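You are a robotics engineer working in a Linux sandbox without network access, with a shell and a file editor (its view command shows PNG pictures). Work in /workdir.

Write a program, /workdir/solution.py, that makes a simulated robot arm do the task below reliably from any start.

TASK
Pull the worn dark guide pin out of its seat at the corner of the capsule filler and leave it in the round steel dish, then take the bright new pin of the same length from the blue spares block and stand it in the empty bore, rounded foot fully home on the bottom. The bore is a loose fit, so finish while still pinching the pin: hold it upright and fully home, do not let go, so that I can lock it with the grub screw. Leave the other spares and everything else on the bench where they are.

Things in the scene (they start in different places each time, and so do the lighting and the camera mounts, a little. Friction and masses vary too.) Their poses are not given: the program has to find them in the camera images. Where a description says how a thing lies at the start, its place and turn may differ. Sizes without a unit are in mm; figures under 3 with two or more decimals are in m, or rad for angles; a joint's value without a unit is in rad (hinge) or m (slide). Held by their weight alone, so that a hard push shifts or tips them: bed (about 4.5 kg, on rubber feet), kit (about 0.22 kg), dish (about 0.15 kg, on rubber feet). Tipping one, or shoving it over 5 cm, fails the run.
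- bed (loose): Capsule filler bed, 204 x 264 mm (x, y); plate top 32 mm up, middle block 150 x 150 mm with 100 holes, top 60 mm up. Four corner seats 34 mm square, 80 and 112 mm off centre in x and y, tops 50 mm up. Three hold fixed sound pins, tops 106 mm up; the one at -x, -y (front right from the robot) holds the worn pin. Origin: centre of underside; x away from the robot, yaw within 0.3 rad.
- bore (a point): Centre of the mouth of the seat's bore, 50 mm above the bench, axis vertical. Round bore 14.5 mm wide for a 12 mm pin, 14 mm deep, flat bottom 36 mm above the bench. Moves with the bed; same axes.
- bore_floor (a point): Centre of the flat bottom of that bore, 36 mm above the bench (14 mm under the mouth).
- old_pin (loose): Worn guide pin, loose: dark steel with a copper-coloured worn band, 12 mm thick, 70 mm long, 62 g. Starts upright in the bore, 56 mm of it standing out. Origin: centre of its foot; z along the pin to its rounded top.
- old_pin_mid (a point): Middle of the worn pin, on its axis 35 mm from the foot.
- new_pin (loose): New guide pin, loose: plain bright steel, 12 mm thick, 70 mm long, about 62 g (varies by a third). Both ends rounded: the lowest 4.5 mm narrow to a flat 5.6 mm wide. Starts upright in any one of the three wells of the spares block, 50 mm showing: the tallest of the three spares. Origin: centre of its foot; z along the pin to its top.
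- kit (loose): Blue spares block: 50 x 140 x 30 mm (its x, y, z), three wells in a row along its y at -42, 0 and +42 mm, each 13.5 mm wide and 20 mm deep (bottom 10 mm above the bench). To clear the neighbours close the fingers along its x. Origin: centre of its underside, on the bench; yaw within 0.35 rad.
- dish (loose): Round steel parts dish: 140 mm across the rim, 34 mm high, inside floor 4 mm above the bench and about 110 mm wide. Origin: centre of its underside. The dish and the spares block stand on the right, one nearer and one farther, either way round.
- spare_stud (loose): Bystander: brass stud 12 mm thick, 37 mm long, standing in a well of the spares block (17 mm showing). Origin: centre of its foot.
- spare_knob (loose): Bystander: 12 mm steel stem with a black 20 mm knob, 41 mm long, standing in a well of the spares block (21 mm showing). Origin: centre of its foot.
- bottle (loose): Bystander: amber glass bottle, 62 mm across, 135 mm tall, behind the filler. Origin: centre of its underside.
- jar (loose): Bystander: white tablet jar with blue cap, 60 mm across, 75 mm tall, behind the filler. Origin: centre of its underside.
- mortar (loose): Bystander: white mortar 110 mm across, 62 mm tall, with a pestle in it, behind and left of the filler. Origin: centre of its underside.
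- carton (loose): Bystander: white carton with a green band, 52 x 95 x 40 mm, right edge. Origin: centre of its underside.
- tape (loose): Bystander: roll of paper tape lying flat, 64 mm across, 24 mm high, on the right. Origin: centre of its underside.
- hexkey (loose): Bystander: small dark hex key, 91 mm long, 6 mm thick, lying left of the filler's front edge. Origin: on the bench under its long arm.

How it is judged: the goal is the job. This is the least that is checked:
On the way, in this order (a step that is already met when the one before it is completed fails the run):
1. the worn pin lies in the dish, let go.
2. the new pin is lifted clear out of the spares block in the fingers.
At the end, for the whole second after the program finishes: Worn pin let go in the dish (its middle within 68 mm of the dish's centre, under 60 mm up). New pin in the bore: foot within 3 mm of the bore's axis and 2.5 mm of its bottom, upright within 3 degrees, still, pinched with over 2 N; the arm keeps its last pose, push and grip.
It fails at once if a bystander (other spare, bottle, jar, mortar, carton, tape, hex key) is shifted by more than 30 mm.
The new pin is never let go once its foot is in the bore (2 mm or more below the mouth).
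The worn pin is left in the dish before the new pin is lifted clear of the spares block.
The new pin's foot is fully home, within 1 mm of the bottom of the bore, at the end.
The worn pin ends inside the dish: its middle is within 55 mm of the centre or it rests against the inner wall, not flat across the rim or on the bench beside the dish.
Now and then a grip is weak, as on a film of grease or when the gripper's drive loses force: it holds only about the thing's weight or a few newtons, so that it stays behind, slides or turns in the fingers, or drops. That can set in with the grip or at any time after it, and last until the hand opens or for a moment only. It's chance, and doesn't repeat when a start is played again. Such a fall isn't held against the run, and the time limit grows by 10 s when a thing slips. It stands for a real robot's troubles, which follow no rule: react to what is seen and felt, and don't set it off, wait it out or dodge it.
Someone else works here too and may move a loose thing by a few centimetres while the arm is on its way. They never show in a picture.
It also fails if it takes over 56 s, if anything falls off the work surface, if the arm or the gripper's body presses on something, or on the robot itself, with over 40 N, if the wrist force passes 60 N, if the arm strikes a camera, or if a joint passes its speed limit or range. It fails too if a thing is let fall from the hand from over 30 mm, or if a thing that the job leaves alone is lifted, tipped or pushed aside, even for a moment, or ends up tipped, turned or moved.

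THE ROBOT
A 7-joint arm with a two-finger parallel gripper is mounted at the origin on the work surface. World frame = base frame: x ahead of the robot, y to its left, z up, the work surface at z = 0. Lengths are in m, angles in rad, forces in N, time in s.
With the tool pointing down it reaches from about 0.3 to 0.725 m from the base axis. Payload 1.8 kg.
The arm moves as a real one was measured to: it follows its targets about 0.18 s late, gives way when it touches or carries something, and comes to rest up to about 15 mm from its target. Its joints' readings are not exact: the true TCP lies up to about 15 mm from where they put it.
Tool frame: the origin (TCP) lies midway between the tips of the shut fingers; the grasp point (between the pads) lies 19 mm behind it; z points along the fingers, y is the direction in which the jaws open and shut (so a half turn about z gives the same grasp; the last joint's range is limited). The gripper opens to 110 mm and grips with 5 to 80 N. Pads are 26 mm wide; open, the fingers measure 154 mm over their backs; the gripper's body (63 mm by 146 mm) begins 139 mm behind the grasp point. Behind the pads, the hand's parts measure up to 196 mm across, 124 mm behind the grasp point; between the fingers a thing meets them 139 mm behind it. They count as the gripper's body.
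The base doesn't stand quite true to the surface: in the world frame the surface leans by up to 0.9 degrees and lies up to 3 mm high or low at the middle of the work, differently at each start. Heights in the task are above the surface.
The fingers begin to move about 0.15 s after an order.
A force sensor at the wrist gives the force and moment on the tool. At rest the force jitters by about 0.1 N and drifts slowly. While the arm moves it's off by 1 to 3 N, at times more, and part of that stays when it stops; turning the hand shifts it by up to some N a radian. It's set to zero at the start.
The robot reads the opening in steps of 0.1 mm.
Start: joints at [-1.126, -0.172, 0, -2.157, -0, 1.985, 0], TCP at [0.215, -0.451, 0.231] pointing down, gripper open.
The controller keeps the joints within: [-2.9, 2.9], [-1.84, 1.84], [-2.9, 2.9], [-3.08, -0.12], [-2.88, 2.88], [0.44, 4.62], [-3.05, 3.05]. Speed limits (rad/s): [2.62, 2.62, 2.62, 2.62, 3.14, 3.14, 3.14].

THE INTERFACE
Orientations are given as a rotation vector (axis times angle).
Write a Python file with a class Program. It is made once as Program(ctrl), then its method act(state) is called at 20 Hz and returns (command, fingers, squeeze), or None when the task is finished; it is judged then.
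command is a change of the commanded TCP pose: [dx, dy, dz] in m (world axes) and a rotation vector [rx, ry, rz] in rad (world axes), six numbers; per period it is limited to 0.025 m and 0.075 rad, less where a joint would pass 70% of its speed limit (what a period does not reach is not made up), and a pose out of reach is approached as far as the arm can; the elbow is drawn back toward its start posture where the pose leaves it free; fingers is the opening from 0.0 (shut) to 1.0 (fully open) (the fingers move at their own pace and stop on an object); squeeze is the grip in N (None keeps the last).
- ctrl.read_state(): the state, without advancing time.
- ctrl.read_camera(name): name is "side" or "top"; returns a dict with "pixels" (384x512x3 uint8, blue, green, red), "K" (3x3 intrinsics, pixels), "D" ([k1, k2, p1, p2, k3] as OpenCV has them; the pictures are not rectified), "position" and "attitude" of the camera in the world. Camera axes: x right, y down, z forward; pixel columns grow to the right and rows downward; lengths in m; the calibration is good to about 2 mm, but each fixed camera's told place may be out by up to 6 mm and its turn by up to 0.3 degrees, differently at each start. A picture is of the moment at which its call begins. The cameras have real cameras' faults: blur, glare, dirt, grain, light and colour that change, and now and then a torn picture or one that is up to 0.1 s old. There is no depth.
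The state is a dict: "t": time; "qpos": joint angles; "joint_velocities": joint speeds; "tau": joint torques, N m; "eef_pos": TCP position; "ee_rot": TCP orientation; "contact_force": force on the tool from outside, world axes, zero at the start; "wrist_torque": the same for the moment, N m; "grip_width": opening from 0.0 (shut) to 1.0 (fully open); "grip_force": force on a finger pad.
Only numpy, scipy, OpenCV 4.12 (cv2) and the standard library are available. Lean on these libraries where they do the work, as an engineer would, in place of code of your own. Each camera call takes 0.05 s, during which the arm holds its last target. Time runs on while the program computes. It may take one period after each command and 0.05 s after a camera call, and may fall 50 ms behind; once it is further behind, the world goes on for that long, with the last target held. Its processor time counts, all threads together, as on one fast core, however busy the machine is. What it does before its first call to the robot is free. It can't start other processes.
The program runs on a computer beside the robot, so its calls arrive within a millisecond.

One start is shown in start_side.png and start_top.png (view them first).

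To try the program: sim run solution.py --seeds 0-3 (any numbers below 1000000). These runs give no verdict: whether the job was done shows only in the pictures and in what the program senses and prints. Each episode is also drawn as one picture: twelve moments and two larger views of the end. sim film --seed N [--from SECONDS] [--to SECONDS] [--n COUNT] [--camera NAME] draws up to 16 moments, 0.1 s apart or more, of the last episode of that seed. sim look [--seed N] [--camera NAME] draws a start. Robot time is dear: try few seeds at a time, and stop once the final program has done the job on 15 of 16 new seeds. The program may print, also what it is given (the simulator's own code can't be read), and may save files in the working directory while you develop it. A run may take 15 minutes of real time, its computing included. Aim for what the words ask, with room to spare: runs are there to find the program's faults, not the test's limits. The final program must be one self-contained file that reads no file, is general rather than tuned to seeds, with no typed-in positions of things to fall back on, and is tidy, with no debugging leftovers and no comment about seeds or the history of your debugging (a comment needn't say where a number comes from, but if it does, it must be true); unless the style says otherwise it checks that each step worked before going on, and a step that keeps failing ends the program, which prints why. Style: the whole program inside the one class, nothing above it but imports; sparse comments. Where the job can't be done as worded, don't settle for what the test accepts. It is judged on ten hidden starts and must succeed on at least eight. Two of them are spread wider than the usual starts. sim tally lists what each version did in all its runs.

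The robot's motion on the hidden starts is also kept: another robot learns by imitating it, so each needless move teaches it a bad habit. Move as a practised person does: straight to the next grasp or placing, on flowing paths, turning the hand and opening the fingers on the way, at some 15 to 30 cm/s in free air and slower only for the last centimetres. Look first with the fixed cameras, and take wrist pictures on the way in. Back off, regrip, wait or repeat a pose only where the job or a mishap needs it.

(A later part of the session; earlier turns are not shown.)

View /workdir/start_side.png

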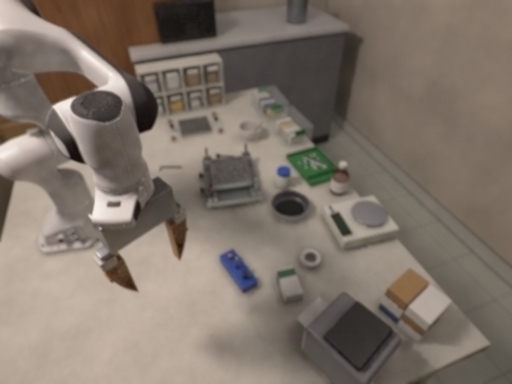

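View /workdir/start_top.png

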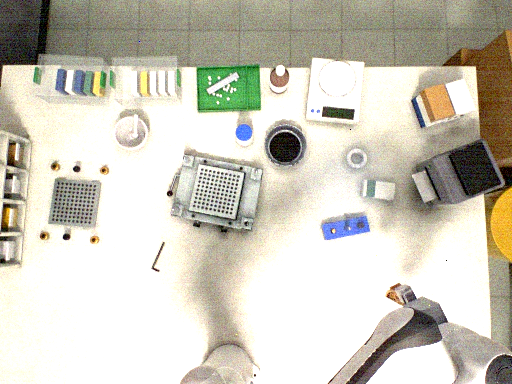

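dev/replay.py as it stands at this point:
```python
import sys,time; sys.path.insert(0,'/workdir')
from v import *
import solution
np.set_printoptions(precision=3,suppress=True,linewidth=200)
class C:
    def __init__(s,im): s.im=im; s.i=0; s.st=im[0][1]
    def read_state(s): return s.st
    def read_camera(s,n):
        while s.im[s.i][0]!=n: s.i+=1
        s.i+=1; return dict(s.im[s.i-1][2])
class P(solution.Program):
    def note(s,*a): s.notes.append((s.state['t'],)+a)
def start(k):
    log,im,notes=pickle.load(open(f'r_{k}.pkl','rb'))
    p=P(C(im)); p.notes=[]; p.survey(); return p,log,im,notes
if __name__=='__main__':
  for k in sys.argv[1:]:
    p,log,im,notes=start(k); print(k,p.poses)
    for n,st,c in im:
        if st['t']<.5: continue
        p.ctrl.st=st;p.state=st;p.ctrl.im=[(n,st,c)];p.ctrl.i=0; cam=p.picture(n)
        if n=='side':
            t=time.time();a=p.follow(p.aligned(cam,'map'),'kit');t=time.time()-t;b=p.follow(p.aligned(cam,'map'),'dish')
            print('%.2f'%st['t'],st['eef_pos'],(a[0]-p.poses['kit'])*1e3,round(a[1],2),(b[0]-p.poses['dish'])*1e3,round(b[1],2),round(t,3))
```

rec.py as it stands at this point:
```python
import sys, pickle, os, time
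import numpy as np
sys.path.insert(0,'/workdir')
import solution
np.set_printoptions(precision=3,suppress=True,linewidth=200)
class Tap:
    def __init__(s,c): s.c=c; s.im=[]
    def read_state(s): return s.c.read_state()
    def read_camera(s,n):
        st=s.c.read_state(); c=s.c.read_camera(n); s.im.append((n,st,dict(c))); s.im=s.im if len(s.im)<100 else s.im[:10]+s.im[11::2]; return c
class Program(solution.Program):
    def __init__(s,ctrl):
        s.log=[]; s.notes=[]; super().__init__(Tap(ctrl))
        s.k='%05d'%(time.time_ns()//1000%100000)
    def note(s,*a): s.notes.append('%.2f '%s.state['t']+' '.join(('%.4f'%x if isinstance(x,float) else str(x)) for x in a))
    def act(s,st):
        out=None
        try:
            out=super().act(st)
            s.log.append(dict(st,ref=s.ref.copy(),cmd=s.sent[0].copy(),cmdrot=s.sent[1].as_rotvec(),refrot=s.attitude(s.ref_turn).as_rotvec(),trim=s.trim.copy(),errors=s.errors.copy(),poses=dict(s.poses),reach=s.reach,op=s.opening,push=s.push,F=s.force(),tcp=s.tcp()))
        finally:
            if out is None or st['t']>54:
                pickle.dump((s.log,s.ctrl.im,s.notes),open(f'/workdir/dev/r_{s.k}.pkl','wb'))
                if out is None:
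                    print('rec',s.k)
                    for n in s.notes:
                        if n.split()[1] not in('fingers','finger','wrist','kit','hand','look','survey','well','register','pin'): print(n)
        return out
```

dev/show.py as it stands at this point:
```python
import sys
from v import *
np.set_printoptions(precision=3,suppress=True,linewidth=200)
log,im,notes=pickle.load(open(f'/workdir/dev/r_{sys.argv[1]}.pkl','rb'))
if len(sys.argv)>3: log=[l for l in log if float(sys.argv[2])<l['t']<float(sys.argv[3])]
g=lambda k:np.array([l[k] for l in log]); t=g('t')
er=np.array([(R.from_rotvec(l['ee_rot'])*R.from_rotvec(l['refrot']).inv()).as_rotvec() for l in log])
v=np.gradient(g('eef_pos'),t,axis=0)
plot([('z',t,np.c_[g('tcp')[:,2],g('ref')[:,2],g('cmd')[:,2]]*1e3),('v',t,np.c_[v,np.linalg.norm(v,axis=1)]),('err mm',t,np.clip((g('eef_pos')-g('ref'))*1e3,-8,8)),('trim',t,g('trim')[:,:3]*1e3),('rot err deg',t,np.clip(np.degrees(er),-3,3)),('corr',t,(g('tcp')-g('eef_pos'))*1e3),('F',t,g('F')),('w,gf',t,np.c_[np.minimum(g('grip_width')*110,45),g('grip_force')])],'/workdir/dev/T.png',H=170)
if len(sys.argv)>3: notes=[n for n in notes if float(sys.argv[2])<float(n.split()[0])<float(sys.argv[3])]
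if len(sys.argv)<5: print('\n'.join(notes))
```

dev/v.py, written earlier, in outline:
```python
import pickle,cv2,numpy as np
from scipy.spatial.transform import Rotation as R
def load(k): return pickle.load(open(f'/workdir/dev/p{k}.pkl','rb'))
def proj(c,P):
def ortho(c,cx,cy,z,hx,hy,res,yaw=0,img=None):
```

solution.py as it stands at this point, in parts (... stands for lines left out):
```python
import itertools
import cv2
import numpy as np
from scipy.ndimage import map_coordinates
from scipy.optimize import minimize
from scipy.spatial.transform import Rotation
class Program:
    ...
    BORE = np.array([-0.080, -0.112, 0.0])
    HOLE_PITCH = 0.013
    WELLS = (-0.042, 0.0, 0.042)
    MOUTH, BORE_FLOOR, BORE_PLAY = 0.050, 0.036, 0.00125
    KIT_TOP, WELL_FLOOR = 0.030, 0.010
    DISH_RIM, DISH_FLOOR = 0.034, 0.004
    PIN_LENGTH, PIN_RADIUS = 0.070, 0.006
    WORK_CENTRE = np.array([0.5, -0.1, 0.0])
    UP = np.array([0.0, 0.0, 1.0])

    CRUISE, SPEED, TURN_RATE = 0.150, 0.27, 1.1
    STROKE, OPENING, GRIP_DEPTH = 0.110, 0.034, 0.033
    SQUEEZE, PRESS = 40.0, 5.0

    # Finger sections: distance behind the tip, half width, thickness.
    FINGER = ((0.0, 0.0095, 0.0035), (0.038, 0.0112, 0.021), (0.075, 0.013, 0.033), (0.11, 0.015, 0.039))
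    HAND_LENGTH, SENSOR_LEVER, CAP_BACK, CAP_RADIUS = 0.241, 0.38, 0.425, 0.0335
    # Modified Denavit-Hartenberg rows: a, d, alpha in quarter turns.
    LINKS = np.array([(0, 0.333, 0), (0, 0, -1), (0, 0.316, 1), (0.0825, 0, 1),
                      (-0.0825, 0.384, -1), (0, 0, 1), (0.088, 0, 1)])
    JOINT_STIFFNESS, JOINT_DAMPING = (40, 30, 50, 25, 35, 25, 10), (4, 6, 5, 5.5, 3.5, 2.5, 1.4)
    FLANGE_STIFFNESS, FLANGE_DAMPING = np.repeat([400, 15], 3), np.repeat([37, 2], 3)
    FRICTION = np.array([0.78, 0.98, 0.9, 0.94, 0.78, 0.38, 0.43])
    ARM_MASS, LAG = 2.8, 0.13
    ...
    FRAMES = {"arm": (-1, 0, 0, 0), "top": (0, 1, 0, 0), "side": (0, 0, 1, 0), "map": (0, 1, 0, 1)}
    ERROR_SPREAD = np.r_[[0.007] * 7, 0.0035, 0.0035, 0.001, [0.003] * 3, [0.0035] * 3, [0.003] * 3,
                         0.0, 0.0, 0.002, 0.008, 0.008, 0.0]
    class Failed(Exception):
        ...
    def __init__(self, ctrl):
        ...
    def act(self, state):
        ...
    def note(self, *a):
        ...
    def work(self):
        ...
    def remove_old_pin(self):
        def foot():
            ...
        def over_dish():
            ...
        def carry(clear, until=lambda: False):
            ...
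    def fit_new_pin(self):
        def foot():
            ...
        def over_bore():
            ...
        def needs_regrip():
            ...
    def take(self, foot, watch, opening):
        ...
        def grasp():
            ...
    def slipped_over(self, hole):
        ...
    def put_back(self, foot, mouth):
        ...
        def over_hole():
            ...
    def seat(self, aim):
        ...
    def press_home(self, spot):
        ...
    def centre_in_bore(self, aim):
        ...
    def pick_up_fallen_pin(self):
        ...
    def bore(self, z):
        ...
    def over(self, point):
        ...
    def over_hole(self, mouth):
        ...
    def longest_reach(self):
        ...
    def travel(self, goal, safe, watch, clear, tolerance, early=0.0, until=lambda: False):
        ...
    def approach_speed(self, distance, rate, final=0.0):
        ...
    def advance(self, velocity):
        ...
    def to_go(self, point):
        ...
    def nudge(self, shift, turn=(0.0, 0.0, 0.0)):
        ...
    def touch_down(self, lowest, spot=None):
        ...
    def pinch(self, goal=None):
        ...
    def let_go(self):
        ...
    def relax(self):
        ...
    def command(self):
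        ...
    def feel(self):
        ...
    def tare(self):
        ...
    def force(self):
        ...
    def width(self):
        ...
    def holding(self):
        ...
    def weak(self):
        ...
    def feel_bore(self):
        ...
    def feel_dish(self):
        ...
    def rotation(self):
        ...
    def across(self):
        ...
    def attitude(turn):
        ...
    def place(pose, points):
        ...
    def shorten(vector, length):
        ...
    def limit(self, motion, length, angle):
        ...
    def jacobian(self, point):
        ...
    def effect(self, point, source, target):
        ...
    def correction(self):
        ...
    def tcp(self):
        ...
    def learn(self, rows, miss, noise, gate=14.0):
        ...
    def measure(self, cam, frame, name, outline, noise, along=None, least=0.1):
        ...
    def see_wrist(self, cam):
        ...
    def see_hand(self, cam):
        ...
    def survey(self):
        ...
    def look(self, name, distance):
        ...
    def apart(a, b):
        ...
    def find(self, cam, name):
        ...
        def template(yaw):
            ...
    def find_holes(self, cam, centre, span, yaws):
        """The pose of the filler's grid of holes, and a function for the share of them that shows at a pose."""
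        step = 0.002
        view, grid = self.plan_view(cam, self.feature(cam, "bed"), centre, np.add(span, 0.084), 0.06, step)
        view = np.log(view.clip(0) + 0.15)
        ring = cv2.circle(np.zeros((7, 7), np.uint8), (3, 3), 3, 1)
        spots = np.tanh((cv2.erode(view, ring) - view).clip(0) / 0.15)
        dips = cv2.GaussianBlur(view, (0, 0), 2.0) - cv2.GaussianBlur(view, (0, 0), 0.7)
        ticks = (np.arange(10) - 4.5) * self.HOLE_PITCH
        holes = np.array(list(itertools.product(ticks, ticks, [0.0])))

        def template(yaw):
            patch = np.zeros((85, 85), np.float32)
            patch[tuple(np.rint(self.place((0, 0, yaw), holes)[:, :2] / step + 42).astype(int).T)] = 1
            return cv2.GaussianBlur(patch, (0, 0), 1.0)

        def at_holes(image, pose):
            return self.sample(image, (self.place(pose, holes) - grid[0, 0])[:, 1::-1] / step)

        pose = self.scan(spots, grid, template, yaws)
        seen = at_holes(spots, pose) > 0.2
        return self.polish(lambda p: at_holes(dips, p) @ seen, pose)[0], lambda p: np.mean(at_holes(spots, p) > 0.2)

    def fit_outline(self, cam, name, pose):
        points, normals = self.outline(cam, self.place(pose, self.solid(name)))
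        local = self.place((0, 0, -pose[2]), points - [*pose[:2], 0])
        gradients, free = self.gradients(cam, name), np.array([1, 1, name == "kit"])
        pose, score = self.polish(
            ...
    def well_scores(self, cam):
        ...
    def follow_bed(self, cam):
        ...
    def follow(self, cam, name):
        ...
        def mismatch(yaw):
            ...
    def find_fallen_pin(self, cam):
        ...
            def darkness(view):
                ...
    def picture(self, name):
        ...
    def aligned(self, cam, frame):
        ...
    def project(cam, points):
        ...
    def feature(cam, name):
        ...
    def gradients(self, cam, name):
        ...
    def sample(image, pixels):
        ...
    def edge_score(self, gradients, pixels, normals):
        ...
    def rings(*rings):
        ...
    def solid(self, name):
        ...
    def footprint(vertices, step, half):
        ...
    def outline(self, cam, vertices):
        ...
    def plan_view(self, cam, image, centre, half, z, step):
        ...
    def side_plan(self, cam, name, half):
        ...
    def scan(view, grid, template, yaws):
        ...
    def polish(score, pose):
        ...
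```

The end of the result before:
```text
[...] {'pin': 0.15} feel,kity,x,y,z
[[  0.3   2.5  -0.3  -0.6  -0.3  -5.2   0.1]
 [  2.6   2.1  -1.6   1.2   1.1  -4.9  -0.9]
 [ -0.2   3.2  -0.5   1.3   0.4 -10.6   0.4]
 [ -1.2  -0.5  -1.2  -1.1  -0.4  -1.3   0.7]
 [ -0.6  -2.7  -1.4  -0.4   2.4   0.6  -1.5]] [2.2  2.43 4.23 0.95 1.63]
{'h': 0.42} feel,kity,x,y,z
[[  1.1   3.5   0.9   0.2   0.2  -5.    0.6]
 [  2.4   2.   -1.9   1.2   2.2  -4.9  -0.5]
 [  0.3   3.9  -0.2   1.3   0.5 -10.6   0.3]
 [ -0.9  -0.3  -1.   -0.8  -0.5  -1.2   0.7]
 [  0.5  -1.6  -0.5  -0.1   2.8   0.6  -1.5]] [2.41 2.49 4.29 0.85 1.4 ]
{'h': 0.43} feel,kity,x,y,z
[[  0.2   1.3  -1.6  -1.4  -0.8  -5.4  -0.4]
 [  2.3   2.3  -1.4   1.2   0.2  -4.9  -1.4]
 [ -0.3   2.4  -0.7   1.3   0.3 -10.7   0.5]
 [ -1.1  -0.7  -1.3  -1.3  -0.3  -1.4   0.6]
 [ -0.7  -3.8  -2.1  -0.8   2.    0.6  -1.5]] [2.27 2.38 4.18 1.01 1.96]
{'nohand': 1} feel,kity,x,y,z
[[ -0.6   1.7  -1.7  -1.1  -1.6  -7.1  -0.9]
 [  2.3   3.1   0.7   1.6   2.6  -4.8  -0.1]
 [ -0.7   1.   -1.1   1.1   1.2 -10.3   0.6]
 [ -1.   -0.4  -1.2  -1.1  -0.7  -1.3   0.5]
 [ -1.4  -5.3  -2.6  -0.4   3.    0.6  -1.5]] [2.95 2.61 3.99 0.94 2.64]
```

```bash
cd /workdir/dev; cat > amb.py <<'E'
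from replay import *
import glob
for f in sorted(glob.glob('r_*.pkl'))+[f'p{k}.pkl' for k in range(8)]:
    d=pickle.load(open(f,'rb'))
    if f[0]=='p': im=[(n,d[0],c) for n,c in d[1]]
    else: im=d[1]
    if not im: continue
    p=P(C(im)); p.notes=[]; cam=p.picture('top')
    pose,share=p.find_holes(cam,(0.55, 0.06), (0.24, 0.26),np.arange(-.55,.56,.05))
    nb=[share(np.r_[p.place(pose,[a*.013,b*.013,0])[:2],pose[2]]) for a,b in((0,0),(1,0),(-1,0),(0,1),(0,-1))]
    print(f,pose,d[0][0]['poses']['bed']-pose if f[0]=='r' else '',np.array(nb))
    if '34328' in f:
        o=p.plan_view(cam,cam['pixels'],pose,(.13,.13),.06,.0005)[0]; cv2.imwrite('S.png',o)
E
python3 amb.py
```

View /workdir/dev/S.png

```text
r_0.pkl [0.643 0.102 0.268] [-0.     0.     0.002] [1.  0.9 0.9 0.9 0.9]
r_04642.pkl [ 0.609  0.064 -0.144] [ 0.    -0.     0.001] [1.  0.9 0.9 0.9 0.9]
r_09302.pkl [ 0.654  0.115 -0.075] [ 0. -0. -0.] [1.  0.9 0.9 0.9 0.9]
r_18720.pkl [ 0.597  0.098 -0.28 ] [-0.    -0.    -0.001] [1.  0.9 0.9 0.9 0.9]
r_21220.pkl [ 0.55   0.078 -0.245] [-0. -0. -0.] [1.  0.9 0.9 0.9 0.9]
r_25712.pkl [ 0.511  0.165 -0.134] [0.    0.    0.001] [1.  0.9 0.9 0.9 0.9]
r_34149.pkl [0.566 0.111 0.219] [-0.    -0.     0.001] [1.  0.9 0.9 0.9 0.9]
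r_34328.pkl [0.57  0.046 0.17 ] [-0.013 -0.002 -0.   ] [0.9  0.8  1.   0.81 0.81]
r_40710.pkl [ 0.651  0.149 -0.194] [ 0.  0. -0.] [1.  0.9 0.9 0.9 0.9]
r_44802.pkl [ 0.535  0.175 -0.257] [-0.     0.     0.001] [1.  0.9 0.9 0.9 0.9]
r_48542.pkl [ 0.556  0.125 -0.273] [-0.  0.  0.] [1.  0.9 0.9 0.9 0.9]
r_64172.pkl [0.564 0.171 0.051] [ 0.  0. -0.] [1.  0.9 0.9 0.9 0.9]
r_72894.pkl [ 0.611  0.054 -0.164] [-0. -0. -0.] [1.  0.9 0.9 0.9 0.9]
r_97434.pkl [0.616 0.103 0.164] [ 0.    -0.     0.002] [1.  0.9 0.9 0.9 0.9]
p0.pkl [ 0.553  0.006 -0.293]  [1.  0.9 0.9 0.9 0.9]
p1.pkl [0.643 0.102 0.268]  [1.  0.9 0.9 0.9 0.9]
p2.pkl [0.564 0.171 0.051]  [1.  0.9 0.9 0.9 0.9]
p3.pkl [ 0.55   0.078 -0.245]  [1.  0.9 0.9 0.9 0.9]
p4.pkl [ 0.535  0.175 -0.257]  [1.  0.9 0.9 0.9 0.9]
p5.pkl [ 0.511  0.165 -0.134]  [1.  0.9 0.9 0.9 0.9]
p6.pkl [ 0.611  0.054 -0.164]  [1.  0.9 0.9 0.9 0.9]
p7.pkl [ 0.654  0.115 -0.075]  [1.  0.9 0.9 0.9 0.9]
```

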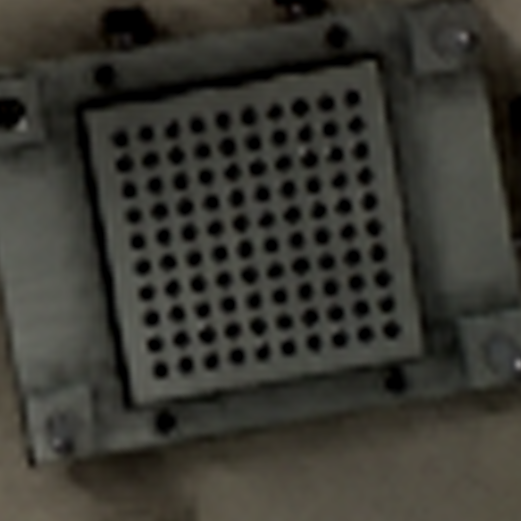

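```bash
cd /workdir; python3 - <<'E'
s=open('solution.py').read()
def rep(a,b):
    global s
    assert s.count(a)==1,(s.count(a),a)
    s=s.replace(a,b)
rep('''        pose = self.scan(spots, grid, template, yaws)
        seen = at_holes(spots, pose) > 0.2
        return self.polish(lambda p: at_holes(dips, p) @ seen, pose)[0], lambda p: np.mean(at_holes(spots, p) > 0.2)
''','''        def refined(pose):
            seen = at_holes(spots, pose) > 0.2
            return self.polish(lambda p: at_holes(dips, p) @ seen, pose)[0]

        # The grid repeats, so the best match may lie whole holes off.
        pose = refined(self.scan(spots, grid, template, yaws))
        shifts = self.HOLE_PITCH * np.array(list(itertools.product(range(-2, 3), range(-2, 3), [0])))
        pose = max((np.r_[xy, pose[2]] for xy in self.place(pose, shifts)[:, :2]), key=lambda p: at_holes(spots, p).sum())
        return refined(pose), lambda p: np.mean(at_holes(spots, p) > 0.2)
''')
rep('0.241, 0.38, 0.425, 0.0335','0.241, 0.38, 0.423, 0.0335')
open('solution.py','w').write(s)
E
cd dev; python3 amb.py | awk '{print $1,$(NF-4),$(NF-3)}' | tr '\n' ';'; cd ..
cat > inj.py <<'E'
import sys,os; sys.path.insert(0,'/workdir')
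import rec, numpy as np
MODE=open('/workdir/dev/mode').read().split()
class Program(rec.Program):
    done=()
    def take(s,foot,watch,opening):
        if 'kitmove' in MODE and 'kit' in watch and 'k' not in s.done: s.done+=('k',); s.poses['kit']=s.poses['kit']+[.02,-.02,.1]
        if 'bedmove' in MODE and 'bed' in watch and 'b' not in s.done: s.done+=('b',); s.poses['bed']=s.poses['bed']+[-.025,.018,.08]
        yield from super().take(foot,watch,opening)
        if 'kit' in watch:
            s.t1=s.state['t']
            if 'miss' in MODE: s.aside+=.0065
    def feel(s):
        if 'feeble' in MODE and hasattr(s,'t1') and 'f' not in s.done and s.state['t']>s.t1+1.0:
            if s.gripped_width is None: s.done+=('f',)
            else: s.state=dict(s.state,grip_force=2.0)
        if 'lift' in MODE and hasattr(s,'t1') and 'l' not in s.done and s.state['t']>s.t1+.3:
            s.done+=('l',); s.slipped=True
        super().feel()
    def act(s,st):
        o=super().act(st)
        if o and 'drop' in MODE and s.holding() and 'd' not in s.done and np.linalg.norm((s.tcp()-s.bore(0))[:2])>float(MODE[-1]): s.done+=('d',); s.until=st['t']+.25
        if o and st['t']<getattr(s,'until',0): o=(o[0],.15,o[2])
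        return o
E
echo "drop kitmove miss 0.07" > dev/mode; sim run inj.py --seeds 16-17; echo "feeble bedmove" > dev/mode; sim run inj.py --seeds 18-18;  echo "lift" > dev/mode; sim run inj.py --seeds 19-19
```

```text
r_0.pkl [1. 0.9;r_04642.pkl [1. 0.9;r_09302.pkl [1. 0.9;r_18720.pkl [1. 0.9;r_21220.pkl [1. 0.9;r_25712.pkl [1. 0.9;r_34149.pkl [1. 0.9;r_34328.pkl [1. 0.9;r_40710.pkl [1. 0.9;r_44802.pkl [1. 0.9;r_48542.pkl [1. 0.9;r_64172.pkl [1. 0.9;r_72894.pkl [1. 0.9;r_97434.pkl [1. 0.9;p0.pkl [1. 0.9;p1.pkl [1. 0.9;p2.pkl [1. 0.9;p3.pkl [1. 0.9;p4.pkl [1. 0.9;p5.pkl [1. 0.9;p6.pkl [1. 0.9;p7.pkl [1. 0.9;seed 16: ran (29.08 s, 2.98 s of it while the program computed)
  peaks (forces smoothed over 0.04 s; joint_speed as a share of its limit): {'wrist_N': 7.55, 'joint_speed': 0.4}; upsets: ['dish was moved 20 mm at 4.9 s']
  printed:
    Done: the new pin is in the bore, pinched with 40 N and pressed down with 6 N.
    rec 29131
    3.78 pinch [-0.063 -0.775 -0.508] 0.0085 39.9958
    3.78 aside [-0.626  2.103 35.418]
    3.78 feel 0.0009 0.0013
    5.03 slip [ 0.571 -0.08   0.184] 0.0134 0.0000
    7.53 fallen (0.8040409684181213, array([ 0.624, -0.136,  0.02 ]), np.float64(2.5132741228718345))
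    9.48 fallen (0.9290249347686768, array([ 0.624, -0.136,  0.02 ]), np.float64(2.5132741228718345))
    14.48 td True [ 0.627 -0.136  0.001] [-0.764  0.499  4.064]
    15.33 pinch [ 0.783 -0.049  0.273] 0.0084 40.5447
    15.38 moved dish [ 0.021 -0.006  0.   ]
    17.53 td True [ 0.678 -0.218  0.005] [-1.88   0.465  6.602]
    17.83 moved kit [-0.019  0.021 -0.106]
    20.43 pinch [-0.103 -0.18  -0.706] 0.0086 39.9967
    20.43 aside [-0.459 -0.154 35.033]
    22.88 td True [0.47  0.053 0.083] [-0.629  0.022  4.485]
    23.28 short 0.0118 False False
    24.23 free []
    24.98 td True [0.464 0.052 0.083] [-2.121 -0.514 11.586]
    25.38 short 0.0118 False False
    26.28 free []
    27.38 td True [0.478 0.05  0.069] [-0.664 -0.122  7.164]
    27.78 short -0.0022 False False
    27.78 end [ 0.002  0.    -0.002] [ 0.02  -0.188  5.986] 0.0086
seed 17: ran (32.96 s, 19.01 s of it while the program computed)
  peaks (forces smoothed over 0.04 s; joint_speed as a share of its limit): {'wrist_N': 4.86, 'joint_speed': 0.42}
  printed:
    Stopped: the worn pin fell and was not found lying still.
    rec 34188
    3.28 pinch [-0.061 -0.082 -1.648] 0.0086 39.9965
    3.28 aside [-1.217  1.013 35.407]
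    3.28 feel 0.0008 0.0002
    4.48 slip [ 0.552 -0.156  0.188] 0.0134 0.0000
    6.78 fallen (0.1654394418001175, array([ 0.428, -0.068,  0.02 ]), np.float64(1.2566370614359172))
    8.60 fallen (0.18615905940532684, array([ 0.422, -0.086,  0.02 ]), np.float64(1.2566370614359172))
    10.78 fallen (0.16801781952381134, array([ 0.422, -0.086,  0.02 ]), np.float64(1.2566370614359172))
    13.38 fallen (0.1796882152557373, array([ 0.67, -0.22,  0.02]), np.float64(2.4085543677521746))
    15.30 fallen (0.1714029312133789, array([ 0.67, -0.22,  0.02]), np.float64(2.4085543677521746))
    17.02 fallen (0.17927230894565582, array([ 0.422, -0.086,  0.02 ]), np.float64(1.2566370614359172))
    18.96 fallen (0.1807347685098648, array([ 0.422, -0.086,  0.02 ]), np.float64(1.2566370614359172))
    20.93 fallen (0.182810440659523, array([ 0.422, -0.086,  0.02 ]), np.float64(1.2566370614359172))
    23.02 fallen (0.2119373083114624, array([0.324, 0.22 , 0.02 ]), np.float64(2.4085543677521746))
    25.11 fallen (0.18263131380081177, array([ 0.422, -0.086,  0.02 ]), np.float64(1.2566370614359172))
    27.32 fallen (0.17628996074199677, array([ 0.422, -0.086,  0.02 ]), np.float64(1.2566370614359172))
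    29.45 fallen (0.1824466586112976, array([ 0.422, -0.086,  0.02 ]), np.float64(1.2566370614359172))
seed 16 drawn, picture: /workdir/pics/film_30_16.png
seed 17 drawn, picture: /workdir/pics/film_30_17.png
2 run
seed 18: ran (20.7 s)
  peaks (forces smoothed over 0.04 s; joint_speed as a share of its limit): {'wrist_N': 8.61, 'joint_speed': 0.37}; upsets: ['dish was moved 35 mm at 4.9 s']
  printed:
    Done: the new pin is in the bore, pinched with 40 N and pressed down with 6 N.
    rec 61438
    0.25 moved bed [ 0.025 -0.018 -0.081]
    3.50 pinch [-0.362 -0.256 -0.391] 0.0086 39.9814
    3.50 aside [-0.79  -0.118 35.266]
    3.50 feel -0.0009 0.0008
    5.35 moved dish [0.03  0.018 0.   ]
    6.50 td True [ 0.656 -0.219  0.041] [-0.833 -0.438  4.345]
    6.50 dishz [-0.002]
    9.55 pinch [-0.041 -0.352 -0.15 ] 0.0084 39.9987
    9.55 aside [-0.17  -0.679 34.846]
    10.60 slip [ 0.454 -0.16   0.185] 0.0084 2.0000
    11.05 putback
    14.55 td False [ 0.437 -0.269  0.045] [-0.627  0.562  7.692]
    15.30 pinch [ 0.36  -0.183 -0.665] 0.0085 39.9972
    15.30 aside [-0.244 -0.305 34.839]
    15.45 slip [ 0.437 -0.269  0.046] 0.0089 10.9163
    15.45 putback
    15.45 td False [ 0.437 -0.269  0.046] [-0.011  0.09  -0.108]
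    16.15 pinch [ 0.003  0.098 -0.25 ] 0.0066 38.0937
    16.15 aside [ 1.163 -0.001 34.853]
    19.00 td True [0.473 0.015 0.072] [-1.738  0.168 11.517]
    19.40 short 0.0011 False False
    19.40 end [-0.001  0.001  0.001] [-0.544 -0.627  5.868] 0.0062
seed 18 drawn, picture: /workdir/pics/film_31_18.png
1 run
seed 19: ran (15.55 s)
  peaks (forces smoothed over 0.04 s; joint_speed as a share of its limit): {'wrist_N': 9.04, 'joint_speed': 0.42}
  printed:
    Done: the new pin is in the bore, pinched with 40 N and pressed down with 7 N.
    rec 90800
    3.35 pinch [ 0.133 -0.28  -0.736] 0.0085 39.9923
    3.35 aside [-1.323  0.88  34.63 ]
    3.35 feel 0.0003 0.0006
    6.05 td True [ 0.666 -0.224  0.039] [-0.042 -0.113  4.034]
    6.05 dishz [-0.]
    9.25 pinch [ 0.039 -0.111 -0.973] 0.0085 39.9970
    9.25 aside [-0.623 -0.241 35.2  ]
    9.60 putback
    9.85 td True [ 0.415 -0.186  0.132] [0.173 0.112 5.353]
    11.55 pinch [ 0.131 -0.089 -0.5  ] 0.0085 39.9990
    11.55 aside [-0.475  0.248 34.44 ]
    13.85 td True [ 0.47  -0.056  0.071] [-2.11   0.02   8.861]
    14.25 short 0.0010 False False
    14.25 end [ 0.001 -0.     0.001] [-0.083 -0.475  7.256] 0.0085
seed 19 drawn, picture: /workdir/pics/film_32_19.png
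1 run
```

View /workdir/pics/film_30_17.png

```bash
cd /workdir/dev; python3 show.py 90800 8.5 15 q; cp T.png U.png; python3 show.py 29131 4 28 q; python3 -c "
from v import *
log,im,notes=pickle.load(open('r_34188.pkl','rb'))
T=[c for n,st,c in im if n=='top']
cv2.imwrite('S.png',np.hstack([cv2.resize(c['pixels'][60:320,150:420],None,fx=3,fy=3,interpolation=cv2.INTER_CUBIC) for c in (T[0],T[-1])]))"
```

View /workdir/dev/S.png

View /workdir/dev/U.png

View /workdir/dev/T.png

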